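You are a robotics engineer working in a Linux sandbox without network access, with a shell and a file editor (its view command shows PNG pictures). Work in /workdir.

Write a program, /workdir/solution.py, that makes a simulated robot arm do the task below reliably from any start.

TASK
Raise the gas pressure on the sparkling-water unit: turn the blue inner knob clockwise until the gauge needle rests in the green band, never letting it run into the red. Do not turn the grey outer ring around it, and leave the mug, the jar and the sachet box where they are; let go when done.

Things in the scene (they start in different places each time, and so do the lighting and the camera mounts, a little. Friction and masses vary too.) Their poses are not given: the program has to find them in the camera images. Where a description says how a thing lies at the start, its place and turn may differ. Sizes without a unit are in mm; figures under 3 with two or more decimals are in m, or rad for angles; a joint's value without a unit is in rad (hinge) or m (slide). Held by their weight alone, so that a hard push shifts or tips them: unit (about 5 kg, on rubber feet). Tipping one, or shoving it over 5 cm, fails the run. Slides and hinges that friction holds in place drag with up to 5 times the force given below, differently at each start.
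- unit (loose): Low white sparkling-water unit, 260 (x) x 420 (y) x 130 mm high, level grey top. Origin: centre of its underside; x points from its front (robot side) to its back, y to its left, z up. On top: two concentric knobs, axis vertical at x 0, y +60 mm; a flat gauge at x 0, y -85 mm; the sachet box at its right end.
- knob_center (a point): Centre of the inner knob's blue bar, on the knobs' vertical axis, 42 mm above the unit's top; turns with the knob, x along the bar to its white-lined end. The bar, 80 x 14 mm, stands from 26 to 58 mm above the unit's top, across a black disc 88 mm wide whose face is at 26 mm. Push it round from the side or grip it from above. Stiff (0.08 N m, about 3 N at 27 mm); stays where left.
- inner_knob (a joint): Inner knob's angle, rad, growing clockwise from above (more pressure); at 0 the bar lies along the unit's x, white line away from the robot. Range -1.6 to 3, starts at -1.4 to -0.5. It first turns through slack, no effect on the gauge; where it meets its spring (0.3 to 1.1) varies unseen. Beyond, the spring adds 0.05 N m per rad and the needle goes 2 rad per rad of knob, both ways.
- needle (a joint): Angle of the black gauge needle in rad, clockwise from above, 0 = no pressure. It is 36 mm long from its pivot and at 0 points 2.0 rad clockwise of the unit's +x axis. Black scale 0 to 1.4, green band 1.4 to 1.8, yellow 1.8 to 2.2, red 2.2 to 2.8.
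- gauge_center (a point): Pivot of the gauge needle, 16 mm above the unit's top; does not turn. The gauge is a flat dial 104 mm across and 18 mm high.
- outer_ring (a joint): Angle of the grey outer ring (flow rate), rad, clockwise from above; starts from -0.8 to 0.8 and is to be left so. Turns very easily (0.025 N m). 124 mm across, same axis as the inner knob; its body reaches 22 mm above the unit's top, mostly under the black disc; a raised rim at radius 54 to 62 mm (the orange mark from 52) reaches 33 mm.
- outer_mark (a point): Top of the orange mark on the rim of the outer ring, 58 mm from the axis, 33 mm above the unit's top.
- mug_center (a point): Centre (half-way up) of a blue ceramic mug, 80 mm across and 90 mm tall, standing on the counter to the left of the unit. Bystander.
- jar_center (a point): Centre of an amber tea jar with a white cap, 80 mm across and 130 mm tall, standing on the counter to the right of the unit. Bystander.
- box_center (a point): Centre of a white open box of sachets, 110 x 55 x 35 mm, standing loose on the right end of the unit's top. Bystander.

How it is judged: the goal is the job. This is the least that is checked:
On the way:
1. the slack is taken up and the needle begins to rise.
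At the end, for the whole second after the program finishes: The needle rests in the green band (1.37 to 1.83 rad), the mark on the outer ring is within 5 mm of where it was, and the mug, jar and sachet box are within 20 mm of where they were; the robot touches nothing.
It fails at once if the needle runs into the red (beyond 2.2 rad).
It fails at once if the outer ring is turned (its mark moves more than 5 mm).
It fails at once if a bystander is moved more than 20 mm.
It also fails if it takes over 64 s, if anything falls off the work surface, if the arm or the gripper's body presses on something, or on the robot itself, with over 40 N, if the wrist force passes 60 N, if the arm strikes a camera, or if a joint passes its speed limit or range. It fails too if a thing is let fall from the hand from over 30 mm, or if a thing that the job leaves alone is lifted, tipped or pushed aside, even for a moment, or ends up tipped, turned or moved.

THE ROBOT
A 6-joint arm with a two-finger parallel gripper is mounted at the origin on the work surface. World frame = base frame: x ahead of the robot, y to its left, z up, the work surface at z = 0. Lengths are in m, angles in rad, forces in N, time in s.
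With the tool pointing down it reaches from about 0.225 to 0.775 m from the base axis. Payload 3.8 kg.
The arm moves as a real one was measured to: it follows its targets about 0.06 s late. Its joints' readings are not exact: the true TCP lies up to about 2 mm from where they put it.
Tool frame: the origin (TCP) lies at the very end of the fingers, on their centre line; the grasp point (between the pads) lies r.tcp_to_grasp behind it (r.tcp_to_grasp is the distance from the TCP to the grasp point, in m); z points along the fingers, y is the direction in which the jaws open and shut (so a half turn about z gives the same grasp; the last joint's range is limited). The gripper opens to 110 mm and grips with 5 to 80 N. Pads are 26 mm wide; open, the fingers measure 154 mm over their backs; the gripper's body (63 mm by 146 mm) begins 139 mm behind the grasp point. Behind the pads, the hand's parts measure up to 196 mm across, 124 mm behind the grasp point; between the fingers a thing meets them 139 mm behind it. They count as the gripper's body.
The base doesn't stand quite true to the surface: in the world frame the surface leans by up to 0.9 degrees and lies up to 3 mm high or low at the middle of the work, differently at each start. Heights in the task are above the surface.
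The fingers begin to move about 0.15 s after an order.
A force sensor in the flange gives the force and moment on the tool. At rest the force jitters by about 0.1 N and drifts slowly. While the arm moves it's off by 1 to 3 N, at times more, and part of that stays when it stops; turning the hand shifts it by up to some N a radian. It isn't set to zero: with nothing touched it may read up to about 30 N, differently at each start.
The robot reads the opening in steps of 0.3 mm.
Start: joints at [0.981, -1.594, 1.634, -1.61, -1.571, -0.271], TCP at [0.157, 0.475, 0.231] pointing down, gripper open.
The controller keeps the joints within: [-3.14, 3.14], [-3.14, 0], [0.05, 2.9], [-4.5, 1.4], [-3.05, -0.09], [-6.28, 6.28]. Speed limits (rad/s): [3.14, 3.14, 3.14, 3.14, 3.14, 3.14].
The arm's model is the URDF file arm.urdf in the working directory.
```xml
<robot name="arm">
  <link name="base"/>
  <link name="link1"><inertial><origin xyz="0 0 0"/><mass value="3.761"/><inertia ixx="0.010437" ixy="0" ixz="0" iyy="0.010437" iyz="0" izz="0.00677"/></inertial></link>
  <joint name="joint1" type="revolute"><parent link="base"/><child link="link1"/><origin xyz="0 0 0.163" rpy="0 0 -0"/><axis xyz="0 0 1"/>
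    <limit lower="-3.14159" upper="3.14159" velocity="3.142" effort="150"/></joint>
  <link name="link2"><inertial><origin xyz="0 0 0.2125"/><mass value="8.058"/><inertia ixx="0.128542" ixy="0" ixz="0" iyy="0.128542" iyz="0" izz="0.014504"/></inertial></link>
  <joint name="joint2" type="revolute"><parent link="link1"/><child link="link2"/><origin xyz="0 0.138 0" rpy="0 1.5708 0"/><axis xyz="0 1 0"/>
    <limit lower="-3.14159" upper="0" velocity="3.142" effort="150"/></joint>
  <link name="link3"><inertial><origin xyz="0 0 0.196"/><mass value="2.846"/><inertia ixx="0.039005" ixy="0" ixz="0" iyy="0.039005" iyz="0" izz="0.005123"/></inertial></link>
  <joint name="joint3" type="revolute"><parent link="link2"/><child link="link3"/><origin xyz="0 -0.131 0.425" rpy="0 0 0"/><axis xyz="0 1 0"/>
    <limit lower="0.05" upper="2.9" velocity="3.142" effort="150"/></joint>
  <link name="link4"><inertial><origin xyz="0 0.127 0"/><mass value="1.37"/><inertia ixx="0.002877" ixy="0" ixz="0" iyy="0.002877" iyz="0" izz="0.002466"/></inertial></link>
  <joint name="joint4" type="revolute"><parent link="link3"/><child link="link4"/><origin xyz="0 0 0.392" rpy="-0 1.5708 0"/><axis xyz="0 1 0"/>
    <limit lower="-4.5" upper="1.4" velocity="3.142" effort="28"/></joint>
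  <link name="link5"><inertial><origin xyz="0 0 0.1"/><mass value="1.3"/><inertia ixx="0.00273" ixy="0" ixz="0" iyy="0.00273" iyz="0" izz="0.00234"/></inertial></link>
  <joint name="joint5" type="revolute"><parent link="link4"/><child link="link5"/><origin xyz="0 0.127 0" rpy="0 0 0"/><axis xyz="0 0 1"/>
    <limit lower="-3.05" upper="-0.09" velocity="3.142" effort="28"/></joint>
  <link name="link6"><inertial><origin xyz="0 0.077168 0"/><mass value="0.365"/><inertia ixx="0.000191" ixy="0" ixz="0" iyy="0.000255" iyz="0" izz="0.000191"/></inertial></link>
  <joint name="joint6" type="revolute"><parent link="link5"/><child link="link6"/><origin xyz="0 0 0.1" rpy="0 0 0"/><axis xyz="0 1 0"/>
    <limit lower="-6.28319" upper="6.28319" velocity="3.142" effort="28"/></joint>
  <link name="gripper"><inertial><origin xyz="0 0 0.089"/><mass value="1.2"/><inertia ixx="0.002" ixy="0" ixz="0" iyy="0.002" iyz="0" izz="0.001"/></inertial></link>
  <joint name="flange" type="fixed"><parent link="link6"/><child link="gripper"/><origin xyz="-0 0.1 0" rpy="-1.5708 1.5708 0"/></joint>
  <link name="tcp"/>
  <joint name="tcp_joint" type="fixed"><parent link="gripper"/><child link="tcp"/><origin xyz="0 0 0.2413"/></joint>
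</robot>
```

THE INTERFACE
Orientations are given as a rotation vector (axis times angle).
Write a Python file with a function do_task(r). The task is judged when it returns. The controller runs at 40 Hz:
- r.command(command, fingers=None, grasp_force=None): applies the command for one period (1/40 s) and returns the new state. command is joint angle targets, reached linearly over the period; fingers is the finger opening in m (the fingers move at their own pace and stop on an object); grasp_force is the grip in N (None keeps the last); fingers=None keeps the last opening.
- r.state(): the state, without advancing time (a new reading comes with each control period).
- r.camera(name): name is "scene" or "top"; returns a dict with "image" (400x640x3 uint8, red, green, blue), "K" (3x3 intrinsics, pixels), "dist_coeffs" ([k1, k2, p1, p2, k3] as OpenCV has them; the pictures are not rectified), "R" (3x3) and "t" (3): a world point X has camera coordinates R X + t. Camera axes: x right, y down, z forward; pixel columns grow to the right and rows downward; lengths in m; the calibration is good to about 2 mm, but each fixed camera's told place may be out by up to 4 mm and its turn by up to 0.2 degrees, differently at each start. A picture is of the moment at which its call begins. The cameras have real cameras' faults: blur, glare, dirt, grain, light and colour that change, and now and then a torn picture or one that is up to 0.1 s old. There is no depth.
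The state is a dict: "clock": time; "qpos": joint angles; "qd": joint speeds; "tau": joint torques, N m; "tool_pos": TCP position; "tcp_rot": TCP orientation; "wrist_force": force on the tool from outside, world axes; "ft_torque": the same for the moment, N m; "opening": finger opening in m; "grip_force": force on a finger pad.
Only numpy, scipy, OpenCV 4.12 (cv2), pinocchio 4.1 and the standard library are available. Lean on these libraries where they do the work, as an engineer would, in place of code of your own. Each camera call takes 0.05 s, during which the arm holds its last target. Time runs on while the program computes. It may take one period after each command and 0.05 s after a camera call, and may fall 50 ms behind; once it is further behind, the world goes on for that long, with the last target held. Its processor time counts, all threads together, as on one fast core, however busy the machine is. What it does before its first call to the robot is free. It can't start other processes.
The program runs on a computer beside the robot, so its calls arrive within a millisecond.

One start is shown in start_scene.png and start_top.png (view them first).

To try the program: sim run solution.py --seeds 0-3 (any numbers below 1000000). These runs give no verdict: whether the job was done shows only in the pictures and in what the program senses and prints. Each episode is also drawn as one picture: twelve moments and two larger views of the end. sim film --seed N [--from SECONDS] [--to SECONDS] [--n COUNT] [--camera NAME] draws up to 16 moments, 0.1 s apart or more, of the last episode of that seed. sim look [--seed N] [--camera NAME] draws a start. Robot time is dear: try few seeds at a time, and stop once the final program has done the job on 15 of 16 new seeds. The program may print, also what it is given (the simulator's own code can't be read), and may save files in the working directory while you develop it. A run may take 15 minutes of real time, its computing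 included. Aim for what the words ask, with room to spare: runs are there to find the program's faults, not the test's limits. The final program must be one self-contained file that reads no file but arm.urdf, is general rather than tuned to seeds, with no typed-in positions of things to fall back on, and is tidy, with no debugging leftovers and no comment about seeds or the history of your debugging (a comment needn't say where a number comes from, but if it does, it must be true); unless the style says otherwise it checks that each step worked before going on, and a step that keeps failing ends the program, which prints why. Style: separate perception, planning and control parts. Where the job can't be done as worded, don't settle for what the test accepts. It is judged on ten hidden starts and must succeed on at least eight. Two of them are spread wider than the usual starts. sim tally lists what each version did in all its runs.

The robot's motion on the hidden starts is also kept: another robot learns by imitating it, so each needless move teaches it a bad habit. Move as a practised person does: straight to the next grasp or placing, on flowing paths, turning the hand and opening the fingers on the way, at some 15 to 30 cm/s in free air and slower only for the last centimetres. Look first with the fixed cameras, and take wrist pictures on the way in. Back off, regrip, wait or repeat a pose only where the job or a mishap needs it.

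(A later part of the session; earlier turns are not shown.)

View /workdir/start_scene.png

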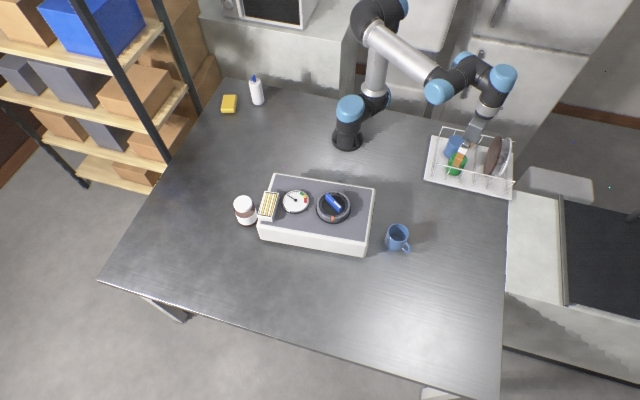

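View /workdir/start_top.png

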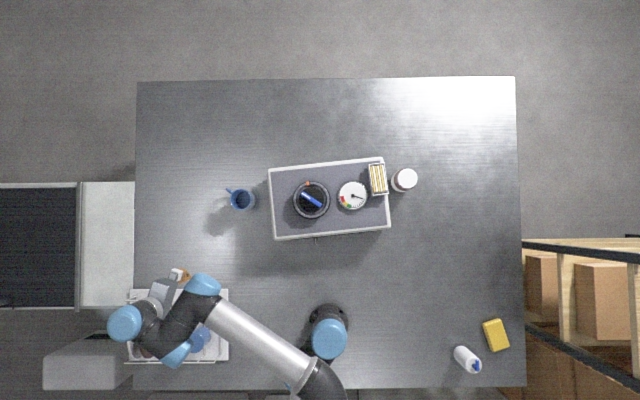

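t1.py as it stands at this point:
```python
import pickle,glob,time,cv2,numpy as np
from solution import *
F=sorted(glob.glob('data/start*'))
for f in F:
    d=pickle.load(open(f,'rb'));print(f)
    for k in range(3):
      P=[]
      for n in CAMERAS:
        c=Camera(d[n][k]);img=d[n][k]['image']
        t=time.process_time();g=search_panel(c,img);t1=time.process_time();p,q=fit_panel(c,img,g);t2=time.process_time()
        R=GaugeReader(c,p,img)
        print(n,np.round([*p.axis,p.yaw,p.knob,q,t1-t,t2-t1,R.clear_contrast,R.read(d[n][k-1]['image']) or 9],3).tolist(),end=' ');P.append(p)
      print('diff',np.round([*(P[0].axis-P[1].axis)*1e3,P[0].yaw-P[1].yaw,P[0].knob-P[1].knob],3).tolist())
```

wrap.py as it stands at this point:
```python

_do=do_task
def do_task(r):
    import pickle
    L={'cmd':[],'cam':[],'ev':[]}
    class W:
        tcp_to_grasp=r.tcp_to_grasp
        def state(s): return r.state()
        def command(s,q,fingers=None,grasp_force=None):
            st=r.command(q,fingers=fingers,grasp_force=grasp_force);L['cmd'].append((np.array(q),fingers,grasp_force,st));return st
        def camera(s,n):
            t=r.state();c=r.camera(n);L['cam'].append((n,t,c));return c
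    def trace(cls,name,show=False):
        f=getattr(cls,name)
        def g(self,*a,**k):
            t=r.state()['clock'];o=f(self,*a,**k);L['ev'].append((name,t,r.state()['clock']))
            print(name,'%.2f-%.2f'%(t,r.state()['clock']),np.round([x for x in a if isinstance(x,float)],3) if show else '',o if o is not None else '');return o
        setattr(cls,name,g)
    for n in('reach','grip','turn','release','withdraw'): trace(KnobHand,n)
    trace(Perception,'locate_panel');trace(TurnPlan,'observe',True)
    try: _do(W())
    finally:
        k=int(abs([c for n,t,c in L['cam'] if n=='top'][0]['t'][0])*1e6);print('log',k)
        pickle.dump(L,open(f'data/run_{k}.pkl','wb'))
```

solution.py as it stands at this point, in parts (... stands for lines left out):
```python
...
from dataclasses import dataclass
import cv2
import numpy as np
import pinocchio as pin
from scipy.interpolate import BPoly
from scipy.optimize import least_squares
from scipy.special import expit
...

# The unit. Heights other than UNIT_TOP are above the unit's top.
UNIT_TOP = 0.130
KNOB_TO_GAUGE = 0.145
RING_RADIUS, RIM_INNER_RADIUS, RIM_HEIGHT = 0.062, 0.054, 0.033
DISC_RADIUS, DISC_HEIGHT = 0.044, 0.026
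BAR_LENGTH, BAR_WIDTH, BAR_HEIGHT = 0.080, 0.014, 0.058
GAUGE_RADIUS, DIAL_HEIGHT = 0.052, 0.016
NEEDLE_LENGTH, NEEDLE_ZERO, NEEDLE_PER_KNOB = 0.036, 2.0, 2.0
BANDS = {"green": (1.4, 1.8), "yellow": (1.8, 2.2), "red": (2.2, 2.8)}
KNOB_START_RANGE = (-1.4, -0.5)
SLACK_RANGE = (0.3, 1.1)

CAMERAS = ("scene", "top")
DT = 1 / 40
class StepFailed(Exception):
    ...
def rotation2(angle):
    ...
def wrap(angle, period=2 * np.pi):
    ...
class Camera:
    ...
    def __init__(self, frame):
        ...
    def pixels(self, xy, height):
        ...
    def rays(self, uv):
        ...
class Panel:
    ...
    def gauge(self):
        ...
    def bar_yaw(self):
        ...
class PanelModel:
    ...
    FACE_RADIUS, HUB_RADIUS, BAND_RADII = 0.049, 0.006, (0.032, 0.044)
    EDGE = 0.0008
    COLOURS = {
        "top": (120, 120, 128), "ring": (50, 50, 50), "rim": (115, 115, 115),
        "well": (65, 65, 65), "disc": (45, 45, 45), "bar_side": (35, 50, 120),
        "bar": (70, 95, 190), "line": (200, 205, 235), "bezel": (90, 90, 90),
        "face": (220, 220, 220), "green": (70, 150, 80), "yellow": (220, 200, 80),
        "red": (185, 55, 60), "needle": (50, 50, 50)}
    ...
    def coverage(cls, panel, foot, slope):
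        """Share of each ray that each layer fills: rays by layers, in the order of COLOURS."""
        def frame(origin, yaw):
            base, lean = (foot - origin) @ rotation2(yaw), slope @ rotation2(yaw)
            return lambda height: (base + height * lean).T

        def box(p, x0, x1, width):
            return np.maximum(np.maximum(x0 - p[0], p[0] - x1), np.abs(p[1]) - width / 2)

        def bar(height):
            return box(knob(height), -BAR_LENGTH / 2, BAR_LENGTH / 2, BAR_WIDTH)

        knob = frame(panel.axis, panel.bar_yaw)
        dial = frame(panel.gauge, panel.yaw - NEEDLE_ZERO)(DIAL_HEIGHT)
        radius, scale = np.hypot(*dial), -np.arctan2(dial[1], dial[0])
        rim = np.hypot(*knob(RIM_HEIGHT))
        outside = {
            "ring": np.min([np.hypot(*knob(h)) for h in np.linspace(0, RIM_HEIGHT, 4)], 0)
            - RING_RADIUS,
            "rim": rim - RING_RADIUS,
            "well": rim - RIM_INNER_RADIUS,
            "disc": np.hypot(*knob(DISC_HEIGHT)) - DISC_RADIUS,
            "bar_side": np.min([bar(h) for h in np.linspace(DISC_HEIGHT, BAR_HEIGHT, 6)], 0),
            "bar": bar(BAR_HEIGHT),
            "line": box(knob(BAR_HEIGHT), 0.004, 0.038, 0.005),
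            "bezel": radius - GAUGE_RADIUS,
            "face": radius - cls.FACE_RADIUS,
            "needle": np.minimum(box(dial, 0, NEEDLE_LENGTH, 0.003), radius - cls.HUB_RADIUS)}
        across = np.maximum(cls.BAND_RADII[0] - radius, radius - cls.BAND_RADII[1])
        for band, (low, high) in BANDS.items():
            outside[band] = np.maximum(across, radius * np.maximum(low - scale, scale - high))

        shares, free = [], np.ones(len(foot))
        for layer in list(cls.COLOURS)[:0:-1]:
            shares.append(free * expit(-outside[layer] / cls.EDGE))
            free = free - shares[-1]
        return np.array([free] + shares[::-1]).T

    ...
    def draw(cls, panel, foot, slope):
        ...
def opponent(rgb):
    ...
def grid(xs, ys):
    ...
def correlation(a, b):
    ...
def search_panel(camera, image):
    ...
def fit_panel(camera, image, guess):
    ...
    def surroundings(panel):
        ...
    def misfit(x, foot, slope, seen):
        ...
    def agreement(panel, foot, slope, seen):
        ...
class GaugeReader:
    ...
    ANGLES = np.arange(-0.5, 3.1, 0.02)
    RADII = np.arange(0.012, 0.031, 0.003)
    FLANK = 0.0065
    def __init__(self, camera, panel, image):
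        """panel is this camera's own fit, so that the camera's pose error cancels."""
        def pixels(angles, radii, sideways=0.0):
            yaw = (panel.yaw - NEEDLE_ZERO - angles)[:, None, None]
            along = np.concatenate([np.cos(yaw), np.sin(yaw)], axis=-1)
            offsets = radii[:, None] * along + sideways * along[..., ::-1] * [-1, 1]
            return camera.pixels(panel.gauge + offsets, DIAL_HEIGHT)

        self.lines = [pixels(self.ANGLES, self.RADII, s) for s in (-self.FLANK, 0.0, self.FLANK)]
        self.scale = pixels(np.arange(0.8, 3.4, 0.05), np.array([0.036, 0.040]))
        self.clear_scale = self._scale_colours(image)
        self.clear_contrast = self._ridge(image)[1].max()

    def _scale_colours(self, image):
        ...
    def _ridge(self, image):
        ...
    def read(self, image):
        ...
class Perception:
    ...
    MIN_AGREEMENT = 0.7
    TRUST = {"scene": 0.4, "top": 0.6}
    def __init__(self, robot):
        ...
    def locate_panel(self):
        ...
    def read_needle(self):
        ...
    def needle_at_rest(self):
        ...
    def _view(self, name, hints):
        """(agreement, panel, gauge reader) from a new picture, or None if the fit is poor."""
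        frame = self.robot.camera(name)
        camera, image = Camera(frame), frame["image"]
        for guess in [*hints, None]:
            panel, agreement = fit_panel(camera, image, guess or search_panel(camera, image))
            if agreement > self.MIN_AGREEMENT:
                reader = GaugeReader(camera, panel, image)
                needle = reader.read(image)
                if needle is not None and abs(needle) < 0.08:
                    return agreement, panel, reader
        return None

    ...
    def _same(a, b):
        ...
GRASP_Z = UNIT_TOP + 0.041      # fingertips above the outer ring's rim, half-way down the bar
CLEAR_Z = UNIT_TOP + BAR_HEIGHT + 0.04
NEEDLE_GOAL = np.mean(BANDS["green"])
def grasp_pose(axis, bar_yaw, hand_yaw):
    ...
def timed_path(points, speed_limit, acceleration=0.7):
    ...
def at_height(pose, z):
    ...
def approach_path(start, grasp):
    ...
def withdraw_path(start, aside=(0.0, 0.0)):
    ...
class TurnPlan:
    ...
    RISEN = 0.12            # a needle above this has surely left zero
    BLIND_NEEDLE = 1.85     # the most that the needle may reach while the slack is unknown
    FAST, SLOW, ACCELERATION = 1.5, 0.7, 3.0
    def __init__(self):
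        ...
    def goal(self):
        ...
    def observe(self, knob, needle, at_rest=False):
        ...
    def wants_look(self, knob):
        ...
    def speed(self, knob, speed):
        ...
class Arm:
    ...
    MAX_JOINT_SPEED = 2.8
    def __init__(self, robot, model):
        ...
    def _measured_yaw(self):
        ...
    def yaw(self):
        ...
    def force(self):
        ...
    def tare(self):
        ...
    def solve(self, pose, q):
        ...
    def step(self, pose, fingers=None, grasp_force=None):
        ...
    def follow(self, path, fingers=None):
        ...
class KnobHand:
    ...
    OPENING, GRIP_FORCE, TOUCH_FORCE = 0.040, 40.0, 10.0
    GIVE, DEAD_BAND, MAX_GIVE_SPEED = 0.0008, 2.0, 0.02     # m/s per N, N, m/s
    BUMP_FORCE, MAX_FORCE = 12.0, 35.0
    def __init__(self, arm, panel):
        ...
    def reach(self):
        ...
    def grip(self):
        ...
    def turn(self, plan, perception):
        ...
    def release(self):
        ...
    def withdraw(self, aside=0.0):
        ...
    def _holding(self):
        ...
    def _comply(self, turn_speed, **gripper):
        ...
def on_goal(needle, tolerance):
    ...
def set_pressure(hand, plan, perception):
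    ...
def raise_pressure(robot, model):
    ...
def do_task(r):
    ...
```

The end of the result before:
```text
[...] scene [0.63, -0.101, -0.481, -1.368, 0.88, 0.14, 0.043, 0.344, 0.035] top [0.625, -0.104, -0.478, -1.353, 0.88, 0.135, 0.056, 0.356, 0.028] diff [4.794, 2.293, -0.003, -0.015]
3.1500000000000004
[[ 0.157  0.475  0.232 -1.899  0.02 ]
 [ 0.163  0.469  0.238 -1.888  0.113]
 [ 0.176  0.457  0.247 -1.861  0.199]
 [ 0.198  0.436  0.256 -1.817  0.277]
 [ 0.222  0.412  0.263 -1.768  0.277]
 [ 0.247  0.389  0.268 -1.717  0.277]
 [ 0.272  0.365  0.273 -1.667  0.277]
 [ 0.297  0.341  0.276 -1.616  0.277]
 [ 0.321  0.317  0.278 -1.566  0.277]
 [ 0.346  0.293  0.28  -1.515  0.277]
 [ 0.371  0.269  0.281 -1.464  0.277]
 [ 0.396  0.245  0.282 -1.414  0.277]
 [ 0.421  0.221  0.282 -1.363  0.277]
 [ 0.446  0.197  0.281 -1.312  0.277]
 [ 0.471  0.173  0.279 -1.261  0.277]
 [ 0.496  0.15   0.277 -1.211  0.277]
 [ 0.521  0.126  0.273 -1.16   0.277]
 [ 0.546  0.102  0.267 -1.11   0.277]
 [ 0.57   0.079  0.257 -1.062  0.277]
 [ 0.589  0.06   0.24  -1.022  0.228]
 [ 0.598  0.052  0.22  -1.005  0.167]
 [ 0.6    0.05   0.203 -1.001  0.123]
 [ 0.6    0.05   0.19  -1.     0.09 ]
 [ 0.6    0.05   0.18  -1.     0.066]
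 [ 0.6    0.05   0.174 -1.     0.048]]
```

```bash
cd /workdir; python - <<'E'
s=open('solution.py').read()
s=s.replace("GAUGE_RADIUS, DIAL_HEIGHT = 0.052, 0.016","GAUGE_RADIUS, DIAL_HEIGHT, NEEDLE_HEIGHT = 0.052, 0.015, 0.018")
s=s.replace('''        dial = frame(panel.gauge, panel.yaw - NEEDLE_ZERO)(DIAL_HEIGHT)
''','''        gauge = frame(panel.gauge, panel.yaw - NEEDLE_ZERO)
        dial, needle = gauge(DIAL_HEIGHT), gauge(NEEDLE_HEIGHT)
''')
s=s.replace('''np.minimum(box(dial, 0, NEEDLE_LENGTH, 0.003), radius - cls.HUB_RADIUS)}''','''np.minimum(box(needle, 0, NEEDLE_LENGTH, 0.003),
                                 np.hypot(*needle) - cls.HUB_RADIUS)}''')
s=s.replace("def pixels(angles, radii, sideways=0.0):","def pixels(angles, radii, height, sideways=0.0):")
s=s.replace("panel.gauge + offsets, DIAL_HEIGHT)","panel.gauge + offsets, height)")
s=s.replace("[pixels(self.ANGLES, self.RADII, s) for s in (-self.FLANK, 0.0, self.FLANK)]","[pixels(self.ANGLES, self.RADII, NEEDLE_HEIGHT, sideways)\n                      for sideways in (-self.FLANK, 0.0, self.FLANK)]")
s=s.replace("np.array([0.036, 0.040]))","np.array([0.036, 0.040]), DIAL_HEIGHT)")
s=s.replace("abs(needle) < 0.08","abs(needle) < 0.15")
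open('solution.py','w').write(s)
E
OPENBLAS_NUM_THREADS=1 python t1.py | awk 'NR%4==2' | awk '{print $10,$20,$6,$16}'
cat solution.py wrap.py > dev.py; sim run dev.py --seeds 0; ls pics
```

```text
-0.01] -0.001] 0.874, 0.897,
0.047] 0.02] 0.894, 0.895,
0.046] 0.011] 0.888, 0.881,
-0.004] -0.006] 0.891, 0.884,
0.046] 0.024] 0.883, 0.87,
-0.004] -0.0] 0.874, 0.882,
0.019] -0.013] 0.887, 0.876,
-0.038] -0.036] 0.878, 0.91,
0.045] 0.099] 0.888, 0.809,
0.058] 0.049] 0.876, 0.89,
0.034] 0.004] 0.878, 0.878,
0.037] 0.051] 0.881, 0.869,
seed 0: ran (9.47 s, 0.2 s of it while the program computed)
  peaks (forces smoothed over 0.04 s; joint_speed as a share of its limit): {'wrist_N': 13.1, 'joint_speed': 0.47}
  printed:
    locate_panel 0.00-0.30  Panel(axis=array([ 0.48628857, -0.11876811]), yaw=np.float64(-0.41351817665829677), knob=np.float64(-0.6122149446073529))
    reach 0.30-3.67  
    grip 3.67-3.98  
    observe 5.62-5.62 [0.804 0.063] 
    observe 6.17-6.17 [1.118 0.579] 
    observe 6.67-6.67 [1.433 1.12 ] 
    turn 3.98-7.10  
    observe 7.20-7.20 [1.642 1.525] 
    release 7.20-7.42  
    withdraw 7.42-8.07  
    Done: the needle rests at 1.54 rad.
    log 5016
seed 0 drawn, picture: /workdir/pics/film_13_0.png
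1 run
film_13_0.png
```

View /workdir/pics/film_13_0.png

```bash
cd /workdir; cat > a.py <<'E'
import pickle,sys,numpy as np,pinocchio as pin
np.set_printoptions(precision=2,suppress=True,linewidth=200)
L=pickle.load(open(f'data/run_{sys.argv[1]}.pkl','rb'))
f0=L['cmd'][0][3]['wrist_force'];m0=L['cmd'][0][3]['ft_torque']
for i,(q,f,g,s) in enumerate(L['cmd']):
    if (s['clock']<3.2 and i%8) or (s['clock']>4.4 and i%3): continue
    R=pin.exp3(s['tcp_rot'])
    print('%.2f'%s['clock'],s['tool_pos']*1e3,'%.3f'%np.arctan2(R[1,0],R[0,0]),s['wrist_force']-f0,s['ft_torque']-m0,'%.1f %.1f'%(s['opening']*1e3,s['grip_force']),'%.2f'%s['qd'][5])
E
python a.py 5016
```

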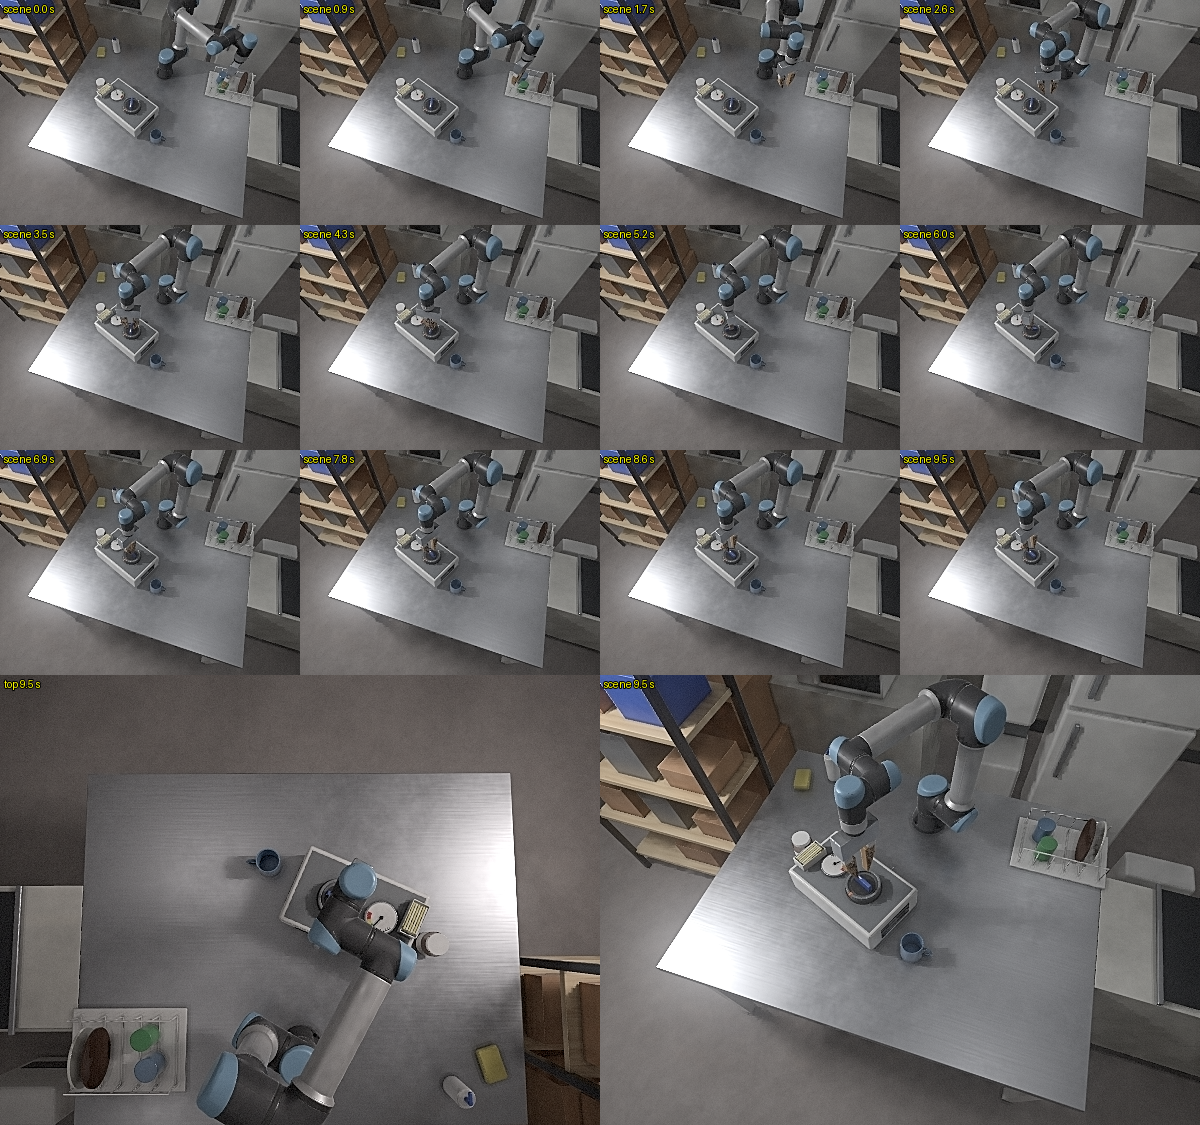

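```text
0.33 [156.73 474.79 231.12] -1.890 [0. 0. 0.] [0. 0. 0.] 110.4 0.0 -0.00
0.53 [160.61 467.54 237.18] -1.902 [-0.67  0.85 -1.31] [0.14 0.09 0.01] 93.5 0.0 -0.03
0.72 [177.59 437.19 251.06] -1.956 [-0.57 -0.04 -0.24] [0.14 0.06 0.01] 41.7 0.0 -0.12
0.93 [203.72 390.29 262.71] -2.039 [ 1.07 -0.61 -0.82] [-0.01 -0.05  0.  ] 40.0 0.0 -0.20
1.12 [230.35 342.32 270.22] -2.125 [ 1.64 -0.16  0.03] [-0.02 -0.08  0.01] 40.0 0.0 -0.27
1.32 [257.08 294.16 275.41] -2.210 [ 1.66 -1.01 -0.2 ] [-0.03 -0.1   0.01] 40.0 0.0 -0.32
1.52 [283.92 245.9  278.96] -2.296 [ 2.33 -1.01  0.36] [-0.05 -0.14  0.01] 40.0 0.0 -0.35
1.73 [310.74 197.55 281.07] -2.382 [ 3.74 -0.99 -0.53] [-0.04 -0.15  0.01] 40.0 0.0 -0.33
1.93 [337.62 149.17 281.9 ] -2.468 [ 5.14 -1.84 -0.24] [-0.05 -0.18  0.02] 40.0 0.0 -0.29
2.12 [364.47 100.79 281.4 ] -2.553 [ 3.75 -2.52 -0.2 ] [-0.06 -0.2   0.02] 40.0 0.0 -0.22
2.33 [391.3   52.45 279.28] -2.639 [ 5.02 -2.82  0.14] [-0.08 -0.23  0.01] 40.0 0.0 -0.13
2.52 [418.08   4.2  275.  ] -2.725 [ 4.48 -4.1   0.27] [-0.1  -0.26  0.02] 40.0 0.0 -0.05
2.73 [444.69 -43.69 267.12] -2.810 [ 6.04 -4.1  -0.94] [-0.14 -0.28  0.01] 40.0 0.0 0.03
2.92 [470.3  -89.76 250.98] -2.891 [ 7.57 -6.15  0.36] [-0.28 -0.4   0.02] 40.0 0.0 0.08
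3.12 [ 484.3  -115.37  220.98] -2.937 [ 6.78 -6.54 -0.69] [-0.33 -0.4   0.01] 40.0 0.0 0.03
3.20 [ 485.54 -117.65  209.9 ] -2.941 [ 6.03 -6.36 -0.39] [-0.22 -0.36  0.01] 40.0 0.0 0.01
3.23 [ 485.74 -118.02  206.67] -2.942 [ 6.37 -6.61  0.26] [-0.21 -0.34  0.01] 40.0 0.0 0.01
3.25 [ 485.88 -118.26  203.53] -2.942 [ 6.51 -6.11  0.07] [-0.2  -0.35  0.02] 40.0 0.0 0.01
3.27 [ 485.99 -118.43  200.59] -2.942 [ 6.27 -5.58  0.01] [-0.17 -0.33  0.02] 40.0 0.0 0.00
3.30 [ 486.06 -118.54  197.82] -2.943 [ 6.2  -5.88 -0.79] [-0.16 -0.32  0.01] 40.0 0.0 0.00
3.33 [ 486.11 -118.61  195.22] -2.943 [ 6.66 -6.22 -0.46] [-0.18 -0.33  0.02] 40.0 0.0 0.00
3.35 [ 486.15 -118.66  192.8 ] -2.943 [ 6.03 -6.35  0.11] [-0.17 -0.32  0.01] 40.0 0.0 0.00
3.38 [ 486.17 -118.7   190.52] -2.943 [ 5.91 -6.14 -0.43] [-0.16 -0.33  0.  ] 40.0 0.0 0.00
3.40 [ 486.19 -118.71  188.36] -2.943 [ 5.74 -5.78  0.08] [-0.16 -0.3   0.01] 40.0 0.0 0.00
3.42 [ 486.2  -118.72  186.34] -2.943 [ 5.99 -5.87 -0.18] [-0.16 -0.32  0.02] 40.0 0.0 -0.00
3.45 [ 486.21 -118.74  184.45] -2.943 [ 5.87 -5.59  0.29] [-0.15 -0.31  0.02] 40.0 0.0 0.00
3.48 [ 486.23 -118.74  182.67] -2.943 [ 6.09 -5.39 -0.01] [-0.16 -0.3   0.01] 40.0 0.0 0.00
3.50 [ 486.23 -118.73  180.99] -2.943 [ 6.3 -5.1 -0.3] [-0.15 -0.31  0.02] 40.0 0.0 -0.00
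3.52 [ 486.24 -118.74  179.41] -2.943 [ 6.52 -5.39 -0.53] [-0.15 -0.31  0.  ] 40.0 0.0 0.00
3.55 [ 486.23 -118.74  177.93] -2.943 [ 6.25 -5.8  -0.45] [-0.14 -0.31  0.01] 40.0 0.0 -0.00
3.58 [ 486.24 -118.74  176.55] -2.943 [ 6.06 -5.72 -0.34] [-0.15 -0.3   0.01] 40.0 0.0 -0.00
3.60 [ 486.25 -118.75  175.24] -2.943 [ 5.81 -5.69 -0.7 ] [-0.15 -0.32  0.02] 40.0 0.0 0.00
3.62 [ 486.24 -118.75  174.03] -2.943 [ 6.1  -6.09 -0.78] [-0.17 -0.33  0.02] 40.0 0.0 -0.00
3.65 [ 486.24 -118.74  172.9 ] -2.943 [ 6.06 -5.68 -0.7 ] [-0.16 -0.33  0.02] 40.0 0.0 -0.00
3.67 [ 486.23 -118.74  172.03] -2.943 [ 5.93 -5.45 -0.81] [-0.16 -0.31  0.01] 40.0 0.0 -0.00
3.70 [ 486.21 -118.72  171.42] -2.943 [ 6.07 -5.57 -0.64] [-0.15 -0.3   0.01] 40.0 0.0 -0.00
3.73 [ 486.16 -118.71  171.03] -2.943 [ 5.76 -5.73 -0.77] [-0.13 -0.3   0.01] 40.0 0.0 0.00
3.75 [ 486.18 -118.72  170.9 ] -2.943 [ 6.26 -5.5  -0.82] [-0.15 -0.31  0.02] 40.0 0.0 -0.00
3.77 [ 486.2  -118.73  170.87] -2.943 [ 6.13 -5.6  -0.27] [-0.15 -0.32  0.01] 40.0 0.0 -0.00
3.80 [ 486.23 -118.74  170.9 ] -2.943 [ 6.2  -5.64 -0.2 ] [-0.15 -0.32  0.02] 40.0 0.0 0.00
3.83 [ 486.26 -118.74  170.93] -2.943 [ 5.93 -5.72 -0.11] [-0.15 -0.32  0.01] 40.0 0.0 -0.00
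3.85 [ 486.27 -118.76  170.95] -2.943 [ 6.07 -5.66 -0.05] [-0.15 -0.31  0.02] 37.0 0.0 0.00
3.88 [ 486.28 -118.77  170.98] -2.943 [ 6.25 -5.84 -0.2 ] [-0.16 -0.32  0.02] 30.8 0.0 0.00
3.90 [ 486.28 -118.77  170.98] -2.943 [ 6.22 -5.94 -0.26] [-0.16 -0.32  0.02] 23.1 0.0 0.00
3.92 [ 486.29 -118.78  170.99] -2.943 [ 5.3  -6.38  1.21] [ 0.56 -0.01  0.05] 14.5 3.3 -0.00
3.95 [ 486.21 -118.21  170.9 ] -2.943 [ 4.64 -1.18  2.93] [1.28 0.25 0.31] 11.8 40.0 -0.00
3.98 [ 486.21 -118.22  170.95] -2.942 [ 4.82 -1.59  1.79] [1.27 0.16 0.31] 11.8 40.0 -0.00
4.00 [ 486.21 -118.2   170.95] -2.942 [ 4.48 -1.56  1.31] [1.19 0.1  0.32] 11.8 40.0 0.01
4.03 [ 486.2  -118.18  170.95] -2.943 [ 4.86 -1.85  1.29] [1.12 0.06 0.35] 11.8 40.0 0.05
4.05 [ 486.21 -118.13  170.94] -2.945 [ 5.07 -2.16  0.92] [1.06 0.01 0.37] 11.8 40.0 0.11
4.08 [ 486.21 -118.11  170.95] -2.949 [ 5.26 -2.31  1.17] [ 1.01 -0.05  0.37] 11.8 40.0 0.18
4.10 [ 486.2  -118.11  170.95] -2.954 [ 5.44 -2.8   0.89] [ 0.94 -0.09  0.37] 11.8 40.0 0.26
4.12 [ 486.19 -118.11  170.95] -2.961 [ 5.72 -3.29  0.85] [ 0.88 -0.11  0.38] 11.8 40.0 0.33
4.15 [ 486.2  -118.1   170.95] -2.970 [ 5.59 -2.72  0.85] [ 0.85 -0.14  0.37] 11.8 40.0 0.40
4.17 [ 486.2  -118.1   170.95] -2.981 [ 5.72 -3.19  0.79] [ 0.83 -0.15  0.38] 11.8 40.0 0.48
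4.20 [ 486.19 -118.1   170.95] -2.994 [ 5.99 -3.33  1.11] [ 0.79 -0.16  0.37] 11.8 40.0 0.55
4.22 [ 486.2  -118.11  170.96] -3.009 [ 6.42 -4.    0.91] [ 0.75 -0.18  0.38] 11.8 40.0 0.63
4.25 [ 486.21 -118.1   170.96] -3.026 [ 6.43 -4.07  1.06] [ 0.73 -0.19  0.39] 11.8 40.0 0.70
4.28 [ 486.2  -118.12  170.96] -3.044 [ 6.29 -3.95  0.91] [ 0.72 -0.19  0.38] 11.8 40.0 0.78
4.30 [ 486.21 -118.13  170.96] -3.065 [ 6.36 -4.22  0.52] [ 0.69 -0.2   0.39] 11.8 40.0 0.85
4.33 [ 486.19 -118.13  170.95] -3.087 [ 5.41 -4.27  0.27] [ 0.67 -0.19  0.37] 11.8 40.0 0.92
4.35 [ 486.2  -118.14  170.95] -3.111 [ 6.05 -5.26 -0.05] [ 0.63 -0.2   0.38] 11.8 40.0 1.00
4.38 [ 486.2  -118.14  170.95] -3.137 [ 5.88 -4.41  0.69] [ 0.61 -0.21  0.39] 11.8 40.0 1.08
4.40 [ 486.21 -118.16  170.96] 3.119 [ 5.66 -4.95  0.59] [ 0.58 -0.21  0.38] 11.8 40.0 1.15
4.45 [ 486.2  -118.18  170.95] 3.057 [ 6.71 -5.59  0.05] [ 0.48 -0.23  0.4 ] 11.8 40.0 1.30
4.53 [ 486.2  -118.21  170.95] 2.952 [ 6.54 -6.38  0.47] [ 0.38 -0.23  0.39] 11.8 40.0 1.47
4.60 [ 486.19 -118.24  170.95] 2.840 [ 6.54 -7.67  0.44] [ 0.28 -0.22  0.39] 11.8 40.0 1.49
4.67 [ 486.18 -118.28  170.94] 2.730 [ 5.85 -9.14  0.3 ] [ 0.22 -0.18  0.38] 11.8 40.0 1.42
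4.75 [ 486.16 -118.39  170.95] 2.627 [  5.28 -10.46   0.99] [ 0.21 -0.11  0.38] 11.8 40.0 1.31
4.83 [ 486.13 -118.45  170.94] 2.533 [ 5.12 -9.67  0.44] [ 0.39 -0.06  0.38] 11.8 40.0 1.19
4.90 [ 486.12 -118.52  170.95] 2.447 [ 4.95 -9.72  1.19] [ 0.6  -0.05  0.37] 11.8 40.0 1.08
4.97 [ 486.1  -118.57  170.94] 2.370 [ 4.29 -9.86  0.95] [ 0.8  -0.05  0.36] 11.8 40.0 0.96
5.05 [ 486.08 -118.61  170.94] 2.301 [ 4.2  -9.45  1.55] [ 1.   -0.08  0.36] 11.8 40.0 0.85
5.12 [ 486.04 -118.67  170.95] 2.241 [ 3.27 -9.15  1.09] [ 1.19 -0.17  0.37] 11.8 40.0 0.74
5.20 [ 486.01 -118.68  170.94] 2.187 [ 4.05 -9.13  1.06] [ 1.37 -0.29  0.35] 11.8 40.0 0.70
5.28 [ 485.98 -118.73  170.95] 2.135 [ 4.2  -8.8   1.29] [ 1.55 -0.39  0.35] 11.8 40.0 0.70
5.35 [ 485.96 -118.77  170.94] 2.082 [ 4.19 -7.84  2.23] [ 1.69 -0.41  0.36] 11.8 40.0 0.70
5.42 [ 485.94 -118.79  170.95] 2.030 [ 3.69 -8.55  1.4 ] [ 1.74 -0.43  0.36] 11.8 40.0 0.70
5.50 [ 485.9  -118.81  170.94] 1.977 [ 3.4  -8.46  1.09] [ 1.84 -0.53  0.36] 11.8 40.0 0.70
5.58 [ 485.86 -118.84  170.94] 1.925 [ 3.69 -7.88  1.38] [ 1.98 -0.61  0.36] 11.8 40.0 0.69
5.70 [ 485.84 -118.86  170.94] 1.869 [ 3.47 -8.09  1.28] [ 2.04 -0.69  0.36] 11.8 40.0 0.59
5.78 [ 485.81 -118.88  170.94] 1.820 [ 3.38 -7.93  1.59] [ 2.14 -0.74  0.36] 11.8 40.0 0.69
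5.85 [ 485.78 -118.9   170.94] 1.768 [ 3.53 -7.61  1.07] [ 2.23 -0.84  0.36] 11.8 40.1 0.69
5.92 [ 485.75 -118.91  170.95] 1.715 [ 3.63 -7.64  1.7 ] [ 2.29 -0.9   0.36] 11.8 40.1 0.70
6.00 [ 485.72 -118.93  170.95] 1.663 [ 3.75 -6.75  1.42] [ 2.41 -0.98  0.36] 11.8 40.1 0.70
6.08 [ 485.69 -118.94  170.94] 1.610 [ 2.81 -6.78  1.11] [ 2.46 -1.05  0.36] 11.8 40.1 0.69
6.25 [ 485.65 -118.95  170.94] 1.554 [ 2.48 -7.16  0.92] [ 2.5  -1.16  0.37] 11.8 40.1 0.57
6.33 [ 485.61 -118.98  170.95] 1.505 [ 2.61 -7.16  1.22] [ 2.58 -1.33  0.36] 11.8 40.1 0.68
6.40 [ 485.56 -118.97  170.94] 1.453 [ 2.89 -7.01  0.23] [ 2.63 -1.48  0.37] 11.8 40.1 0.70
6.47 [ 485.54 -118.97  170.95] 1.400 [ 2.59 -6.18  0.75] [ 2.69 -1.58  0.37] 11.8 40.1 0.70
6.55 [ 485.49 -118.99  170.95] 1.348 [ 2.43 -6.88 -0.05] [ 2.72 -1.71  0.38] 11.8 40.1 0.70
6.62 [ 485.45 -118.99  170.96] 1.295 [ 2.59 -6.21  0.03] [ 2.78 -1.87  0.37] 11.8 40.1 0.69
6.75 [ 485.42 -118.99  170.96] 1.240 [ 2.99 -5.91  0.02] [ 2.81 -1.96  0.38] 11.8 40.1 0.58
6.83 [ 485.39 -118.99  170.96] 1.194 [ 3.27 -5.92 -0.42] [ 2.83 -2.05  0.38] 11.8 40.1 0.59
6.90 [ 485.36 -118.99  170.96] 1.153 [ 2.54 -5.99  0.59] [ 2.85 -2.15  0.37] 11.8 40.1 0.49
6.97 [ 485.32 -118.98  170.95] 1.121 [ 2.94 -5.56 -0.63] [ 2.86 -2.29  0.37] 11.8 40.1 0.37
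7.05 [ 485.29 -118.98  170.96] 1.097 [ 3.35 -6.12 -1.05] [ 2.82 -2.43  0.36] 11.8 40.1 0.25
7.22 [ 485.28 -118.98  170.96] 1.080 [ 3.42 -5.31 -1.06] [ 2.86 -2.53  0.36] 11.8 40.1 0.00
7.30 [ 485.28 -118.98  170.97] 1.080 [ 3.57 -5.27 -1.15] [ 2.86 -2.53  0.36] 11.8 40.1 -0.00
7.38 [ 485.18 -119.18  170.99] 1.079 [ -3.43 -15.58   0.15] [-0.79 -0.09 -0.02] 14.8 0.1 0.00
7.45 [ 484.52 -120.38  170.99] 1.079 [ -4.02 -16.26  -0.32] [-0.76 -0.04 -0.03] 33.2 0.0 0.00
7.53 [ 484.37 -120.43  171.89] 1.078 [ -3.96 -15.76  -1.27] [-0.73 -0.05 -0.03] 38.5 0.0 0.00
7.60 [ 484.31 -120.43  175.92] 1.078 [ -4.14 -15.85  -1.26] [-0.73 -0.04 -0.03] 39.7 0.0 0.00
7.67 [ 484.38 -120.48  182.31] 1.078 [ -4.97 -15.79  -0.91] [-0.71 -0.03 -0.02] 40.0 0.0 0.00
7.75 [ 484.39 -120.48  190.28] 1.078 [ -4.75 -15.88  -0.91] [-0.73 -0.04 -0.03] 40.0 0.0 -0.00
7.83 [ 484.37 -120.46  200.17] 1.078 [ -4.46 -15.7   -1.37] [-0.73 -0.02 -0.02] 40.0 0.0 0.00
7.90 [ 484.49 -120.53  211.82] 1.078 [ -4.41 -15.25   0.62] [-0.72 -0.03 -0.02] 40.0 0.0 -0.00
7.97 [ 484.66 -120.62  221.29] 1.078 [ -4.87 -16.27   0.68] [-0.73 -0.04 -0.03] 40.0 0.0 0.01
8.05 [ 484.68 -120.64  226.66] 1.078 [ -4.14 -15.35   0.37] [-0.71 -0.05 -0.02] 40.0 0.0 -0.00
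```

```bash
cd /workdir; cat > b.py <<'E'
import pickle,sys,numpy as np,pinocchio as pin,cv2
from solution import *
np.set_printoptions(precision=2,suppress=True,linewidth=200)
rows=[]
for k in sys.argv[1:]:
    L=pickle.load(open(f'data/run_{k}.pkl','rb'))
    P={};row=[]
    for n,t,c in L['cam']:
        cam=Camera(c);img=c['image']
        if n not in P:
            p,_=fit_panel(cam,img,search_panel(cam,img));P[n]=p,GaugeReader(cam,p,img);continue
        p,R=P[n]
        w=p.gauge+grid(np.linspace(.065,-.065,150),np.linspace(.065,-.065,150))@rotation2(p.yaw).T
        im=cv2.remap(img,cam.pixels(w,.016),None,cv2.INTER_CUBIC);r=R.read(img)
        cv2.putText(im,'%s %.1f %s'%(n[0],t['clock'],'-' if r is None else '%.2f'%r),(2,12),0,.45,(255,255,0),1);row.append(im)
    row=row[-12:]
    rows.append(np.hstack(row+[np.zeros((150,150,3),'uint8')]*(12-len(row))))
cv2.imwrite('z.png',np.vstack(rows)[...,::-1])
E
python b.py 5016; python - <<'E'
import pickle,numpy as np,pinocchio as pin
L=pickle.load(open('data/run_5016.pkl','rb'))
for i in list(range(0,140,15))+[-5,-1]:
    s=L['cmd'][i][3];print(s['wrist_force'].round(1),(pin.exp3(s['tcp_rot']).T@s['wrist_force']).round(1))
E
```

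View /workdir/z.png

```text
[  4.1   8.3 -13.2] [-9.2 -1.3 13.2]
[  3.2   9.  -13.4] [-9.6  0.4 13.4]
[  5.3   8.4 -13.2] [-9.9 -0.3 13.2]
[  6.7   6.3 -13.5] [-9.1 -1.1 13.5]
[  8.    6.5 -13. ] [-10.3  -0.4  13. ]
[  7.6   5.4 -13.3] [-9.3  0.6 13.3]
[  9.2   4.  -12.8] [-10.    0.1  12.8]
[ 11.1   2.1 -12. ] [-11.3  -0.6  12. ]
[ 10.8   2.1 -13.7] [-11.   -0.1  13.7]
[ 10.2   2.7 -13.9] [-10.5   0.7  13.9]
[ -0.7  -8.  -12.6] [-7.4  3.1 12.6]
[  0.1  -7.1 -12.7] [-6.2  3.4 12.7]
```

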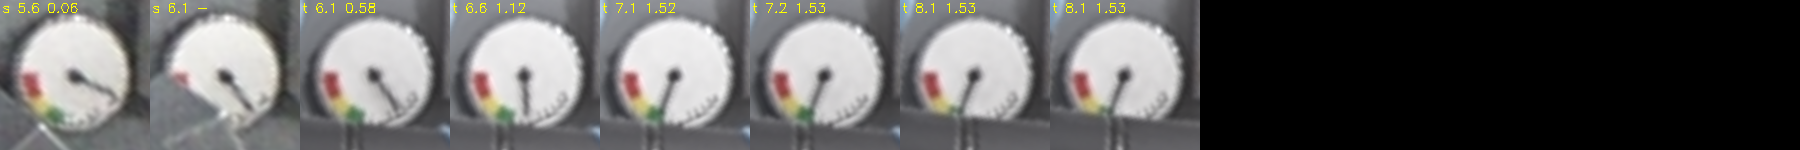

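```bash
cd /workdir; cat > occ.py <<'E'
from solution import *
import pickle
m=pin.buildModelFromUrdf('arm.urdf');d=m.createData();tcp=m.getFrameId('tcp')
def ik(p,R,q):
    g=pin.SE3(R,p)
    for _ in range(40):
        pin.framesForwardKinematics(m,d,q);e=pin.log6(d.oMf[tcp].actInv(g)).vector
        if np.linalg.norm(e)<1e-4:break
        q=q+.7*np.linalg.lstsq(pin.computeFrameJacobian(m,d,q,tcp,pin.LOCAL),e,rcond=1e-3)[0]
    return q
def seg(P,a,b):
    t=np.clip((P-a)@(b-a)/((b-a)@(b-a)),0,1);return np.linalg.norm(P-a-t[:,None]*(b-a),axis=1)
def clear(X,C):
    P=X+np.linspace(0,.7,120)[:,None]*(C-X);T=d.oMf[tcp];l=(P-T.translation)@T.rotation
    def box(hx,hy,z0,z1): return np.max([abs(l[:,0])-hx,abs(l[:,1])-hy,z0+l[:,2],-l[:,2]-z1],0)
    o=[d.oMi[i].translation for i in range(7)];R=[d.oMi[i].rotation for i in range(7)]
    return min(box(.0315,.073,.158,.235).min(),box(.015,.06,.09,.16).min(),box(.013,.03,0,.1).min(),
      (seg(P,T.act(np.array([0,0,-.27])),o[6]-.01*R[6][:,1])-.042).min(),(seg(P,o[6],o[5]-.02*R[5][:,2])-.045).min(),(seg(P,o[5],o[4]-.02*R[4][:,1])-.048).min(),(seg(P,o[4],o[3])-.045).min())
C={'s':np.array([1.135,.205,1.3]),'t':np.array([.37,.01,1.49])}
def test(ax,yaw,knob,needle,tilt=0):
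    R=pin.rpy.rpyToMatrix(np.pi,0,yaw-knob);R=R@pin.rpy.rpyToMatrix(0,tilt,0)
    q=ik(np.array([*ax,.171]),R,np.array([-.3,-1.5,1.6,-1.6,-1.57,-1.87-(yaw-knob)]))
    g=Panel(np.array(ax),yaw,0).gauge;a=yaw-2-needle
    return {k:round(1e3*min(clear(np.array([*(g+r*np.array([np.cos(a),np.sin(a)])),.148]),c) for r in(.01,.02,.03))) for k,c in C.items()},(R[:,2]*-1).round(2)
if __name__=='__main__':
  print(test([.486,-.119],-.41,1.118,.58),test([.486,-.119],-.41,1.64,1.53))
  for tilt in(0,.26,-.26):
    print('tilt',tilt,test([.5,0],0,1.57,0,tilt)[1])
    for ax in([.47,-.12],[.63,-.12],[.47,.05],[.63,.05],[.63,.15]):
      for dy in(-.7,-.3,0,.3):
        yaw=np.arctan2(ax[1]-.06,ax[0])+dy
        print(ax,round(yaw,2),[tuple(test(ax,yaw,k,n,tilt)[0].values()) for k,n in((.7,.6),(1.1,1.6),(1.1,.5),(1.5,1.6),(1.5,.6),(1.9,1.6))])
E
python occ.py
```

```text
({'s': 6, 't': 1}, array([0., 0., 1.])) ({'s': -16, 't': -3}, array([ 0., -0.,  1.]))
tilt 0 [0. 0. 1.]
[0.47, -0.12] -1.07 [(-24, -45), (-18, -47), (-24, -45), (-17, -47), (-27, -45), (-18, -47)]
[0.47, -0.12] -0.67 [(-6, -24), (-30, -22), (-18, -23), (-24, -22), (-29, -24), (-16, -22)]
[0.47, -0.12] -0.37 [(40, 11), (2, 7), (14, 12), (-10, 7), (2, 11), (-9, 7)]
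[0.47, -0.12] -0.07 [(69, 18), (40, 19), (57, 36), (18, 32), (31, 38), (13, 32)]
[0.63, -0.12] -0.98 [(-31, -5), (-30, -8), (-29, -5), (-31, -8), (-28, -5), (-31, -8)]
[0.63, -0.12] -0.58 [(-2, -44), (-23, -45), (-8, -44), (-30, -45), (-21, -44), (-29, -45)]
[0.63, -0.12] -0.28 [(34, -31), (0, -34), (16, -30), (-14, -34), (-2, -31), (-18, -34)]
[0.63, -0.12] 0.02 [(63, 2), (35, -7), (52, 4), (12, -7), (24, 2), (4, -7)]
[0.47, 0.05] -0.72 [(20, -47), (-13, -39), (1, -47), (-22, -39), (-13, -47), (-22, -39)]
[0.47, 0.05] -0.32 [(66, -8), (34, -5), (52, -7), (14, -5), (27, -8), (8, -5)]
[0.47, 0.05] -0.02 [(79, 27), (78, 23), (101, 29), (45, 23), (59, 27), (27, 23)]
[0.47, 0.05] 0.28 [(82, 38), (92, 42), (113, 59), (85, 52), (100, 62), (49, 52)]
[0.63, 0.05] -0.72 [(9, -26), (-7, -20), (7, -28), (-17, -20), (-7, -26), (-28, -20)]
[0.63, 0.05] -0.32 [(57, -46), (29, -46), (46, -47), (6, -46), (19, -46), (-1, -46)]
[0.63, 0.05] -0.02 [(72, -22), (67, -25), (85, -20), (33, -25), (46, -22), (20, -25)]
[0.63, 0.05] 0.28 [(79, 13), (85, 4), (106, 14), (70, 4), (83, 13), (40, 4)]
[0.63, 0.15] -0.56 [(49, -42), (24, -36), (40, -44), (5, -36), (15, -42), (-6, -36)]
[0.63, 0.15] -0.16 [(73, -45), (73, -45), (91, -45), (40, -45), (52, -45), (22, -45)]
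[0.63, 0.15] 0.14 [(79, -24), (86, -28), (107, -22), (76, -28), (89, -24), (43, -28)]
[0.63, 0.15] 0.44 [(80, 9), (92, 0), (113, 11), (103, 0), (120, 9), (69, 0)]
tilt 0.26 [-0.    0.26  0.97]
[0.47, -0.12] -1.07 [(-4, -46), (-21, -42), (-19, -33), (-34, -40), (-40, -44), (-20, -22)]
[0.47, -0.12] -0.67 [(49, 12), (10, -20), (24, -14), (-7, -41), (2, -31), (-17, -38)]
[0.47, -0.12] -0.37 [(73, 55), (51, 35), (68, 42), (19, 0), (33, 10), (0, -33)]
[0.47, -0.12] -0.07 [(76, 55), (82, 73), (103, 95), (56, 56), (69, 66), (27, 20)]
[0.63, -0.12] -0.98 [(-2, -25), (-24, -42), (-17, -25), (-42, -41), (-40, -37), (-23, -31)]
[0.63, -0.12] -0.58 [(51, -18), (22, -33), (38, -19), (10, -17), (20, -3), (-16, -29)]
[0.63, -0.12] -0.28 [(70, 33), (58, -1), (76, 12), (28, -25), (39, -7), (7, -21)]
[0.63, -0.12] 0.02 [(77, 44), (81, 51), (101, 62), (60, 20), (73, 33), (28, -12)]
[0.47, 0.05] -0.72 [(64, -21), (36, -19), (52, -10), (10, -28), (21, -12), (-7, -44)]
[0.47, 0.05] -0.32 [(77, 34), (80, 3), (101, 18), (54, -14), (68, 4), (25, -14)]
[0.47, 0.05] -0.02 [(79, 66), (83, 52), (108, 65), (93, 24), (110, 40), (54, -1)]
[0.47, 0.05] 0.28 [(81, 64), (83, 83), (108, 104), (106, 73), (125, 87), (88, 42)]
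[0.63, 0.05] -0.72 [(61, -4), (46, -17), (62, 1), (27, -27), (38, -11), (8, -44)]
[0.63, 0.05] -0.32 [(76, 6), (78, -12), (99, 6), (61, 4), (73, 12), (29, -3)]
[0.63, 0.05] -0.02 [(80, 47), (83, 17), (108, 34), (93, 1), (109, 19), (54, -1)]
[0.63, 0.05] 0.28 [(82, 55), (83, 61), (108, 76), (106, 36), (123, 52), (90, 11)]
[0.63, 0.15] -0.56 [(76, 10), (76, -1), (86, 18), (58, -11), (63, 5), (30, -29)]
[0.63, 0.15] -0.16 [(80, 18), (83, 4), (108, 21), (96, 19), (112, 28), (60, 13)]
[0.63, 0.15] 0.14 [(82, 51), (83, 24), (108, 43), (106, 15), (125, 32), (94, 16)]
[0.63, 0.15] 0.44 [(84, 56), (83, 62), (108, 79), (106, 41), (125, 59), (107, 23)]
tilt -0.26 [ 0.   -0.26  0.97]
[0.47, -0.12] -1.07 [(-13, -27), (-14, -44), (-15, -45), (-15, -42), (-14, -35), (-15, -38)]
[0.47, -0.12] -0.67 [(-26, -28), (-15, -44), (-19, -46), (-14, -42), (-15, -30), (-14, -38)]
[0.47, -0.12] -0.37 [(-13, -42), (-21, -45), (-19, -36), (-12, -37), (-15, -28), (-8, -42)]
[0.47, -0.12] -0.07 [(26, -42), (-3, -36), (8, -22), (-2, -35), (6, -30), (12, -42)]
[0.63, -0.12] -0.98 [(-12, 8), (-14, -32), (-14, -25), (-15, -44), (-15, -43), (-14, -25)]
[0.63, -0.12] -0.58 [(-28, 10), (-19, -22), (-28, -22), (-14, -45), (-21, -45), (-15, -25)]
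[0.63, -0.12] -0.28 [(-17, -3), (-30, -27), (-23, -30), (-20, -46), (-25, -43), (-13, -28)]
[0.63, -0.12] 0.02 [(7, -21), (-13, -36), (2, -40), (-14, -45), (-3, -36), (0, -34)]
[0.47, 0.05] -0.72 [(-26, -38), (-25, -31), (-30, -37), (-15, -25), (-21, -8), (-13, -10)]
[0.47, 0.05] -0.32 [(18, -46), (-9, -29), (3, -26), (-7, -14), (0, -2), (7, -12)]
[0.47, 0.05] -0.02 [(48, -43), (21, -24), (37, -15), (11, -8), (23, 0), (19, -15)]
[0.47, 0.05] 0.28 [(67, -23), (59, -16), (77, -2), (33, -6), (47, 0), (27, -21)]
[0.63, 0.05] -0.72 [(-29, 6), (-31, -32), (-28, -29), (-23, -38), (-30, -44), (-11, -11)]
[0.63, 0.05] -0.32 [(-10, -2), (-17, -35), (-1, -35), (-21, -37), (-12, -37), (-8, -3)]
[0.63, 0.05] -0.02 [(18, -18), (9, -40), (24, -42), (-3, -36), (6, -30), (4, -5)]
[0.63, 0.05] 0.28 [(44, -32), (36, -45), (53, -44), (14, -34), (29, -22), (16, -10)]
[0.63, 0.15] -0.56 [(-18, 7), (-20, -31), (-6, -29), (-26, -38), (-17, -44), (-13, -12)]
[0.63, 0.15] -0.16 [(18, -14), (12, -34), (29, -34), (-2, -38), (10, -38), (3, -4)]
[0.63, 0.15] 0.14 [(45, -34), (38, -38), (55, -40), (19, -37), (31, -31), (16, 0)]
[0.63, 0.15] 0.44 [(62, -42), (57, -44), (74, -45), (46, -35), (59, -24), (31, 0)]
```

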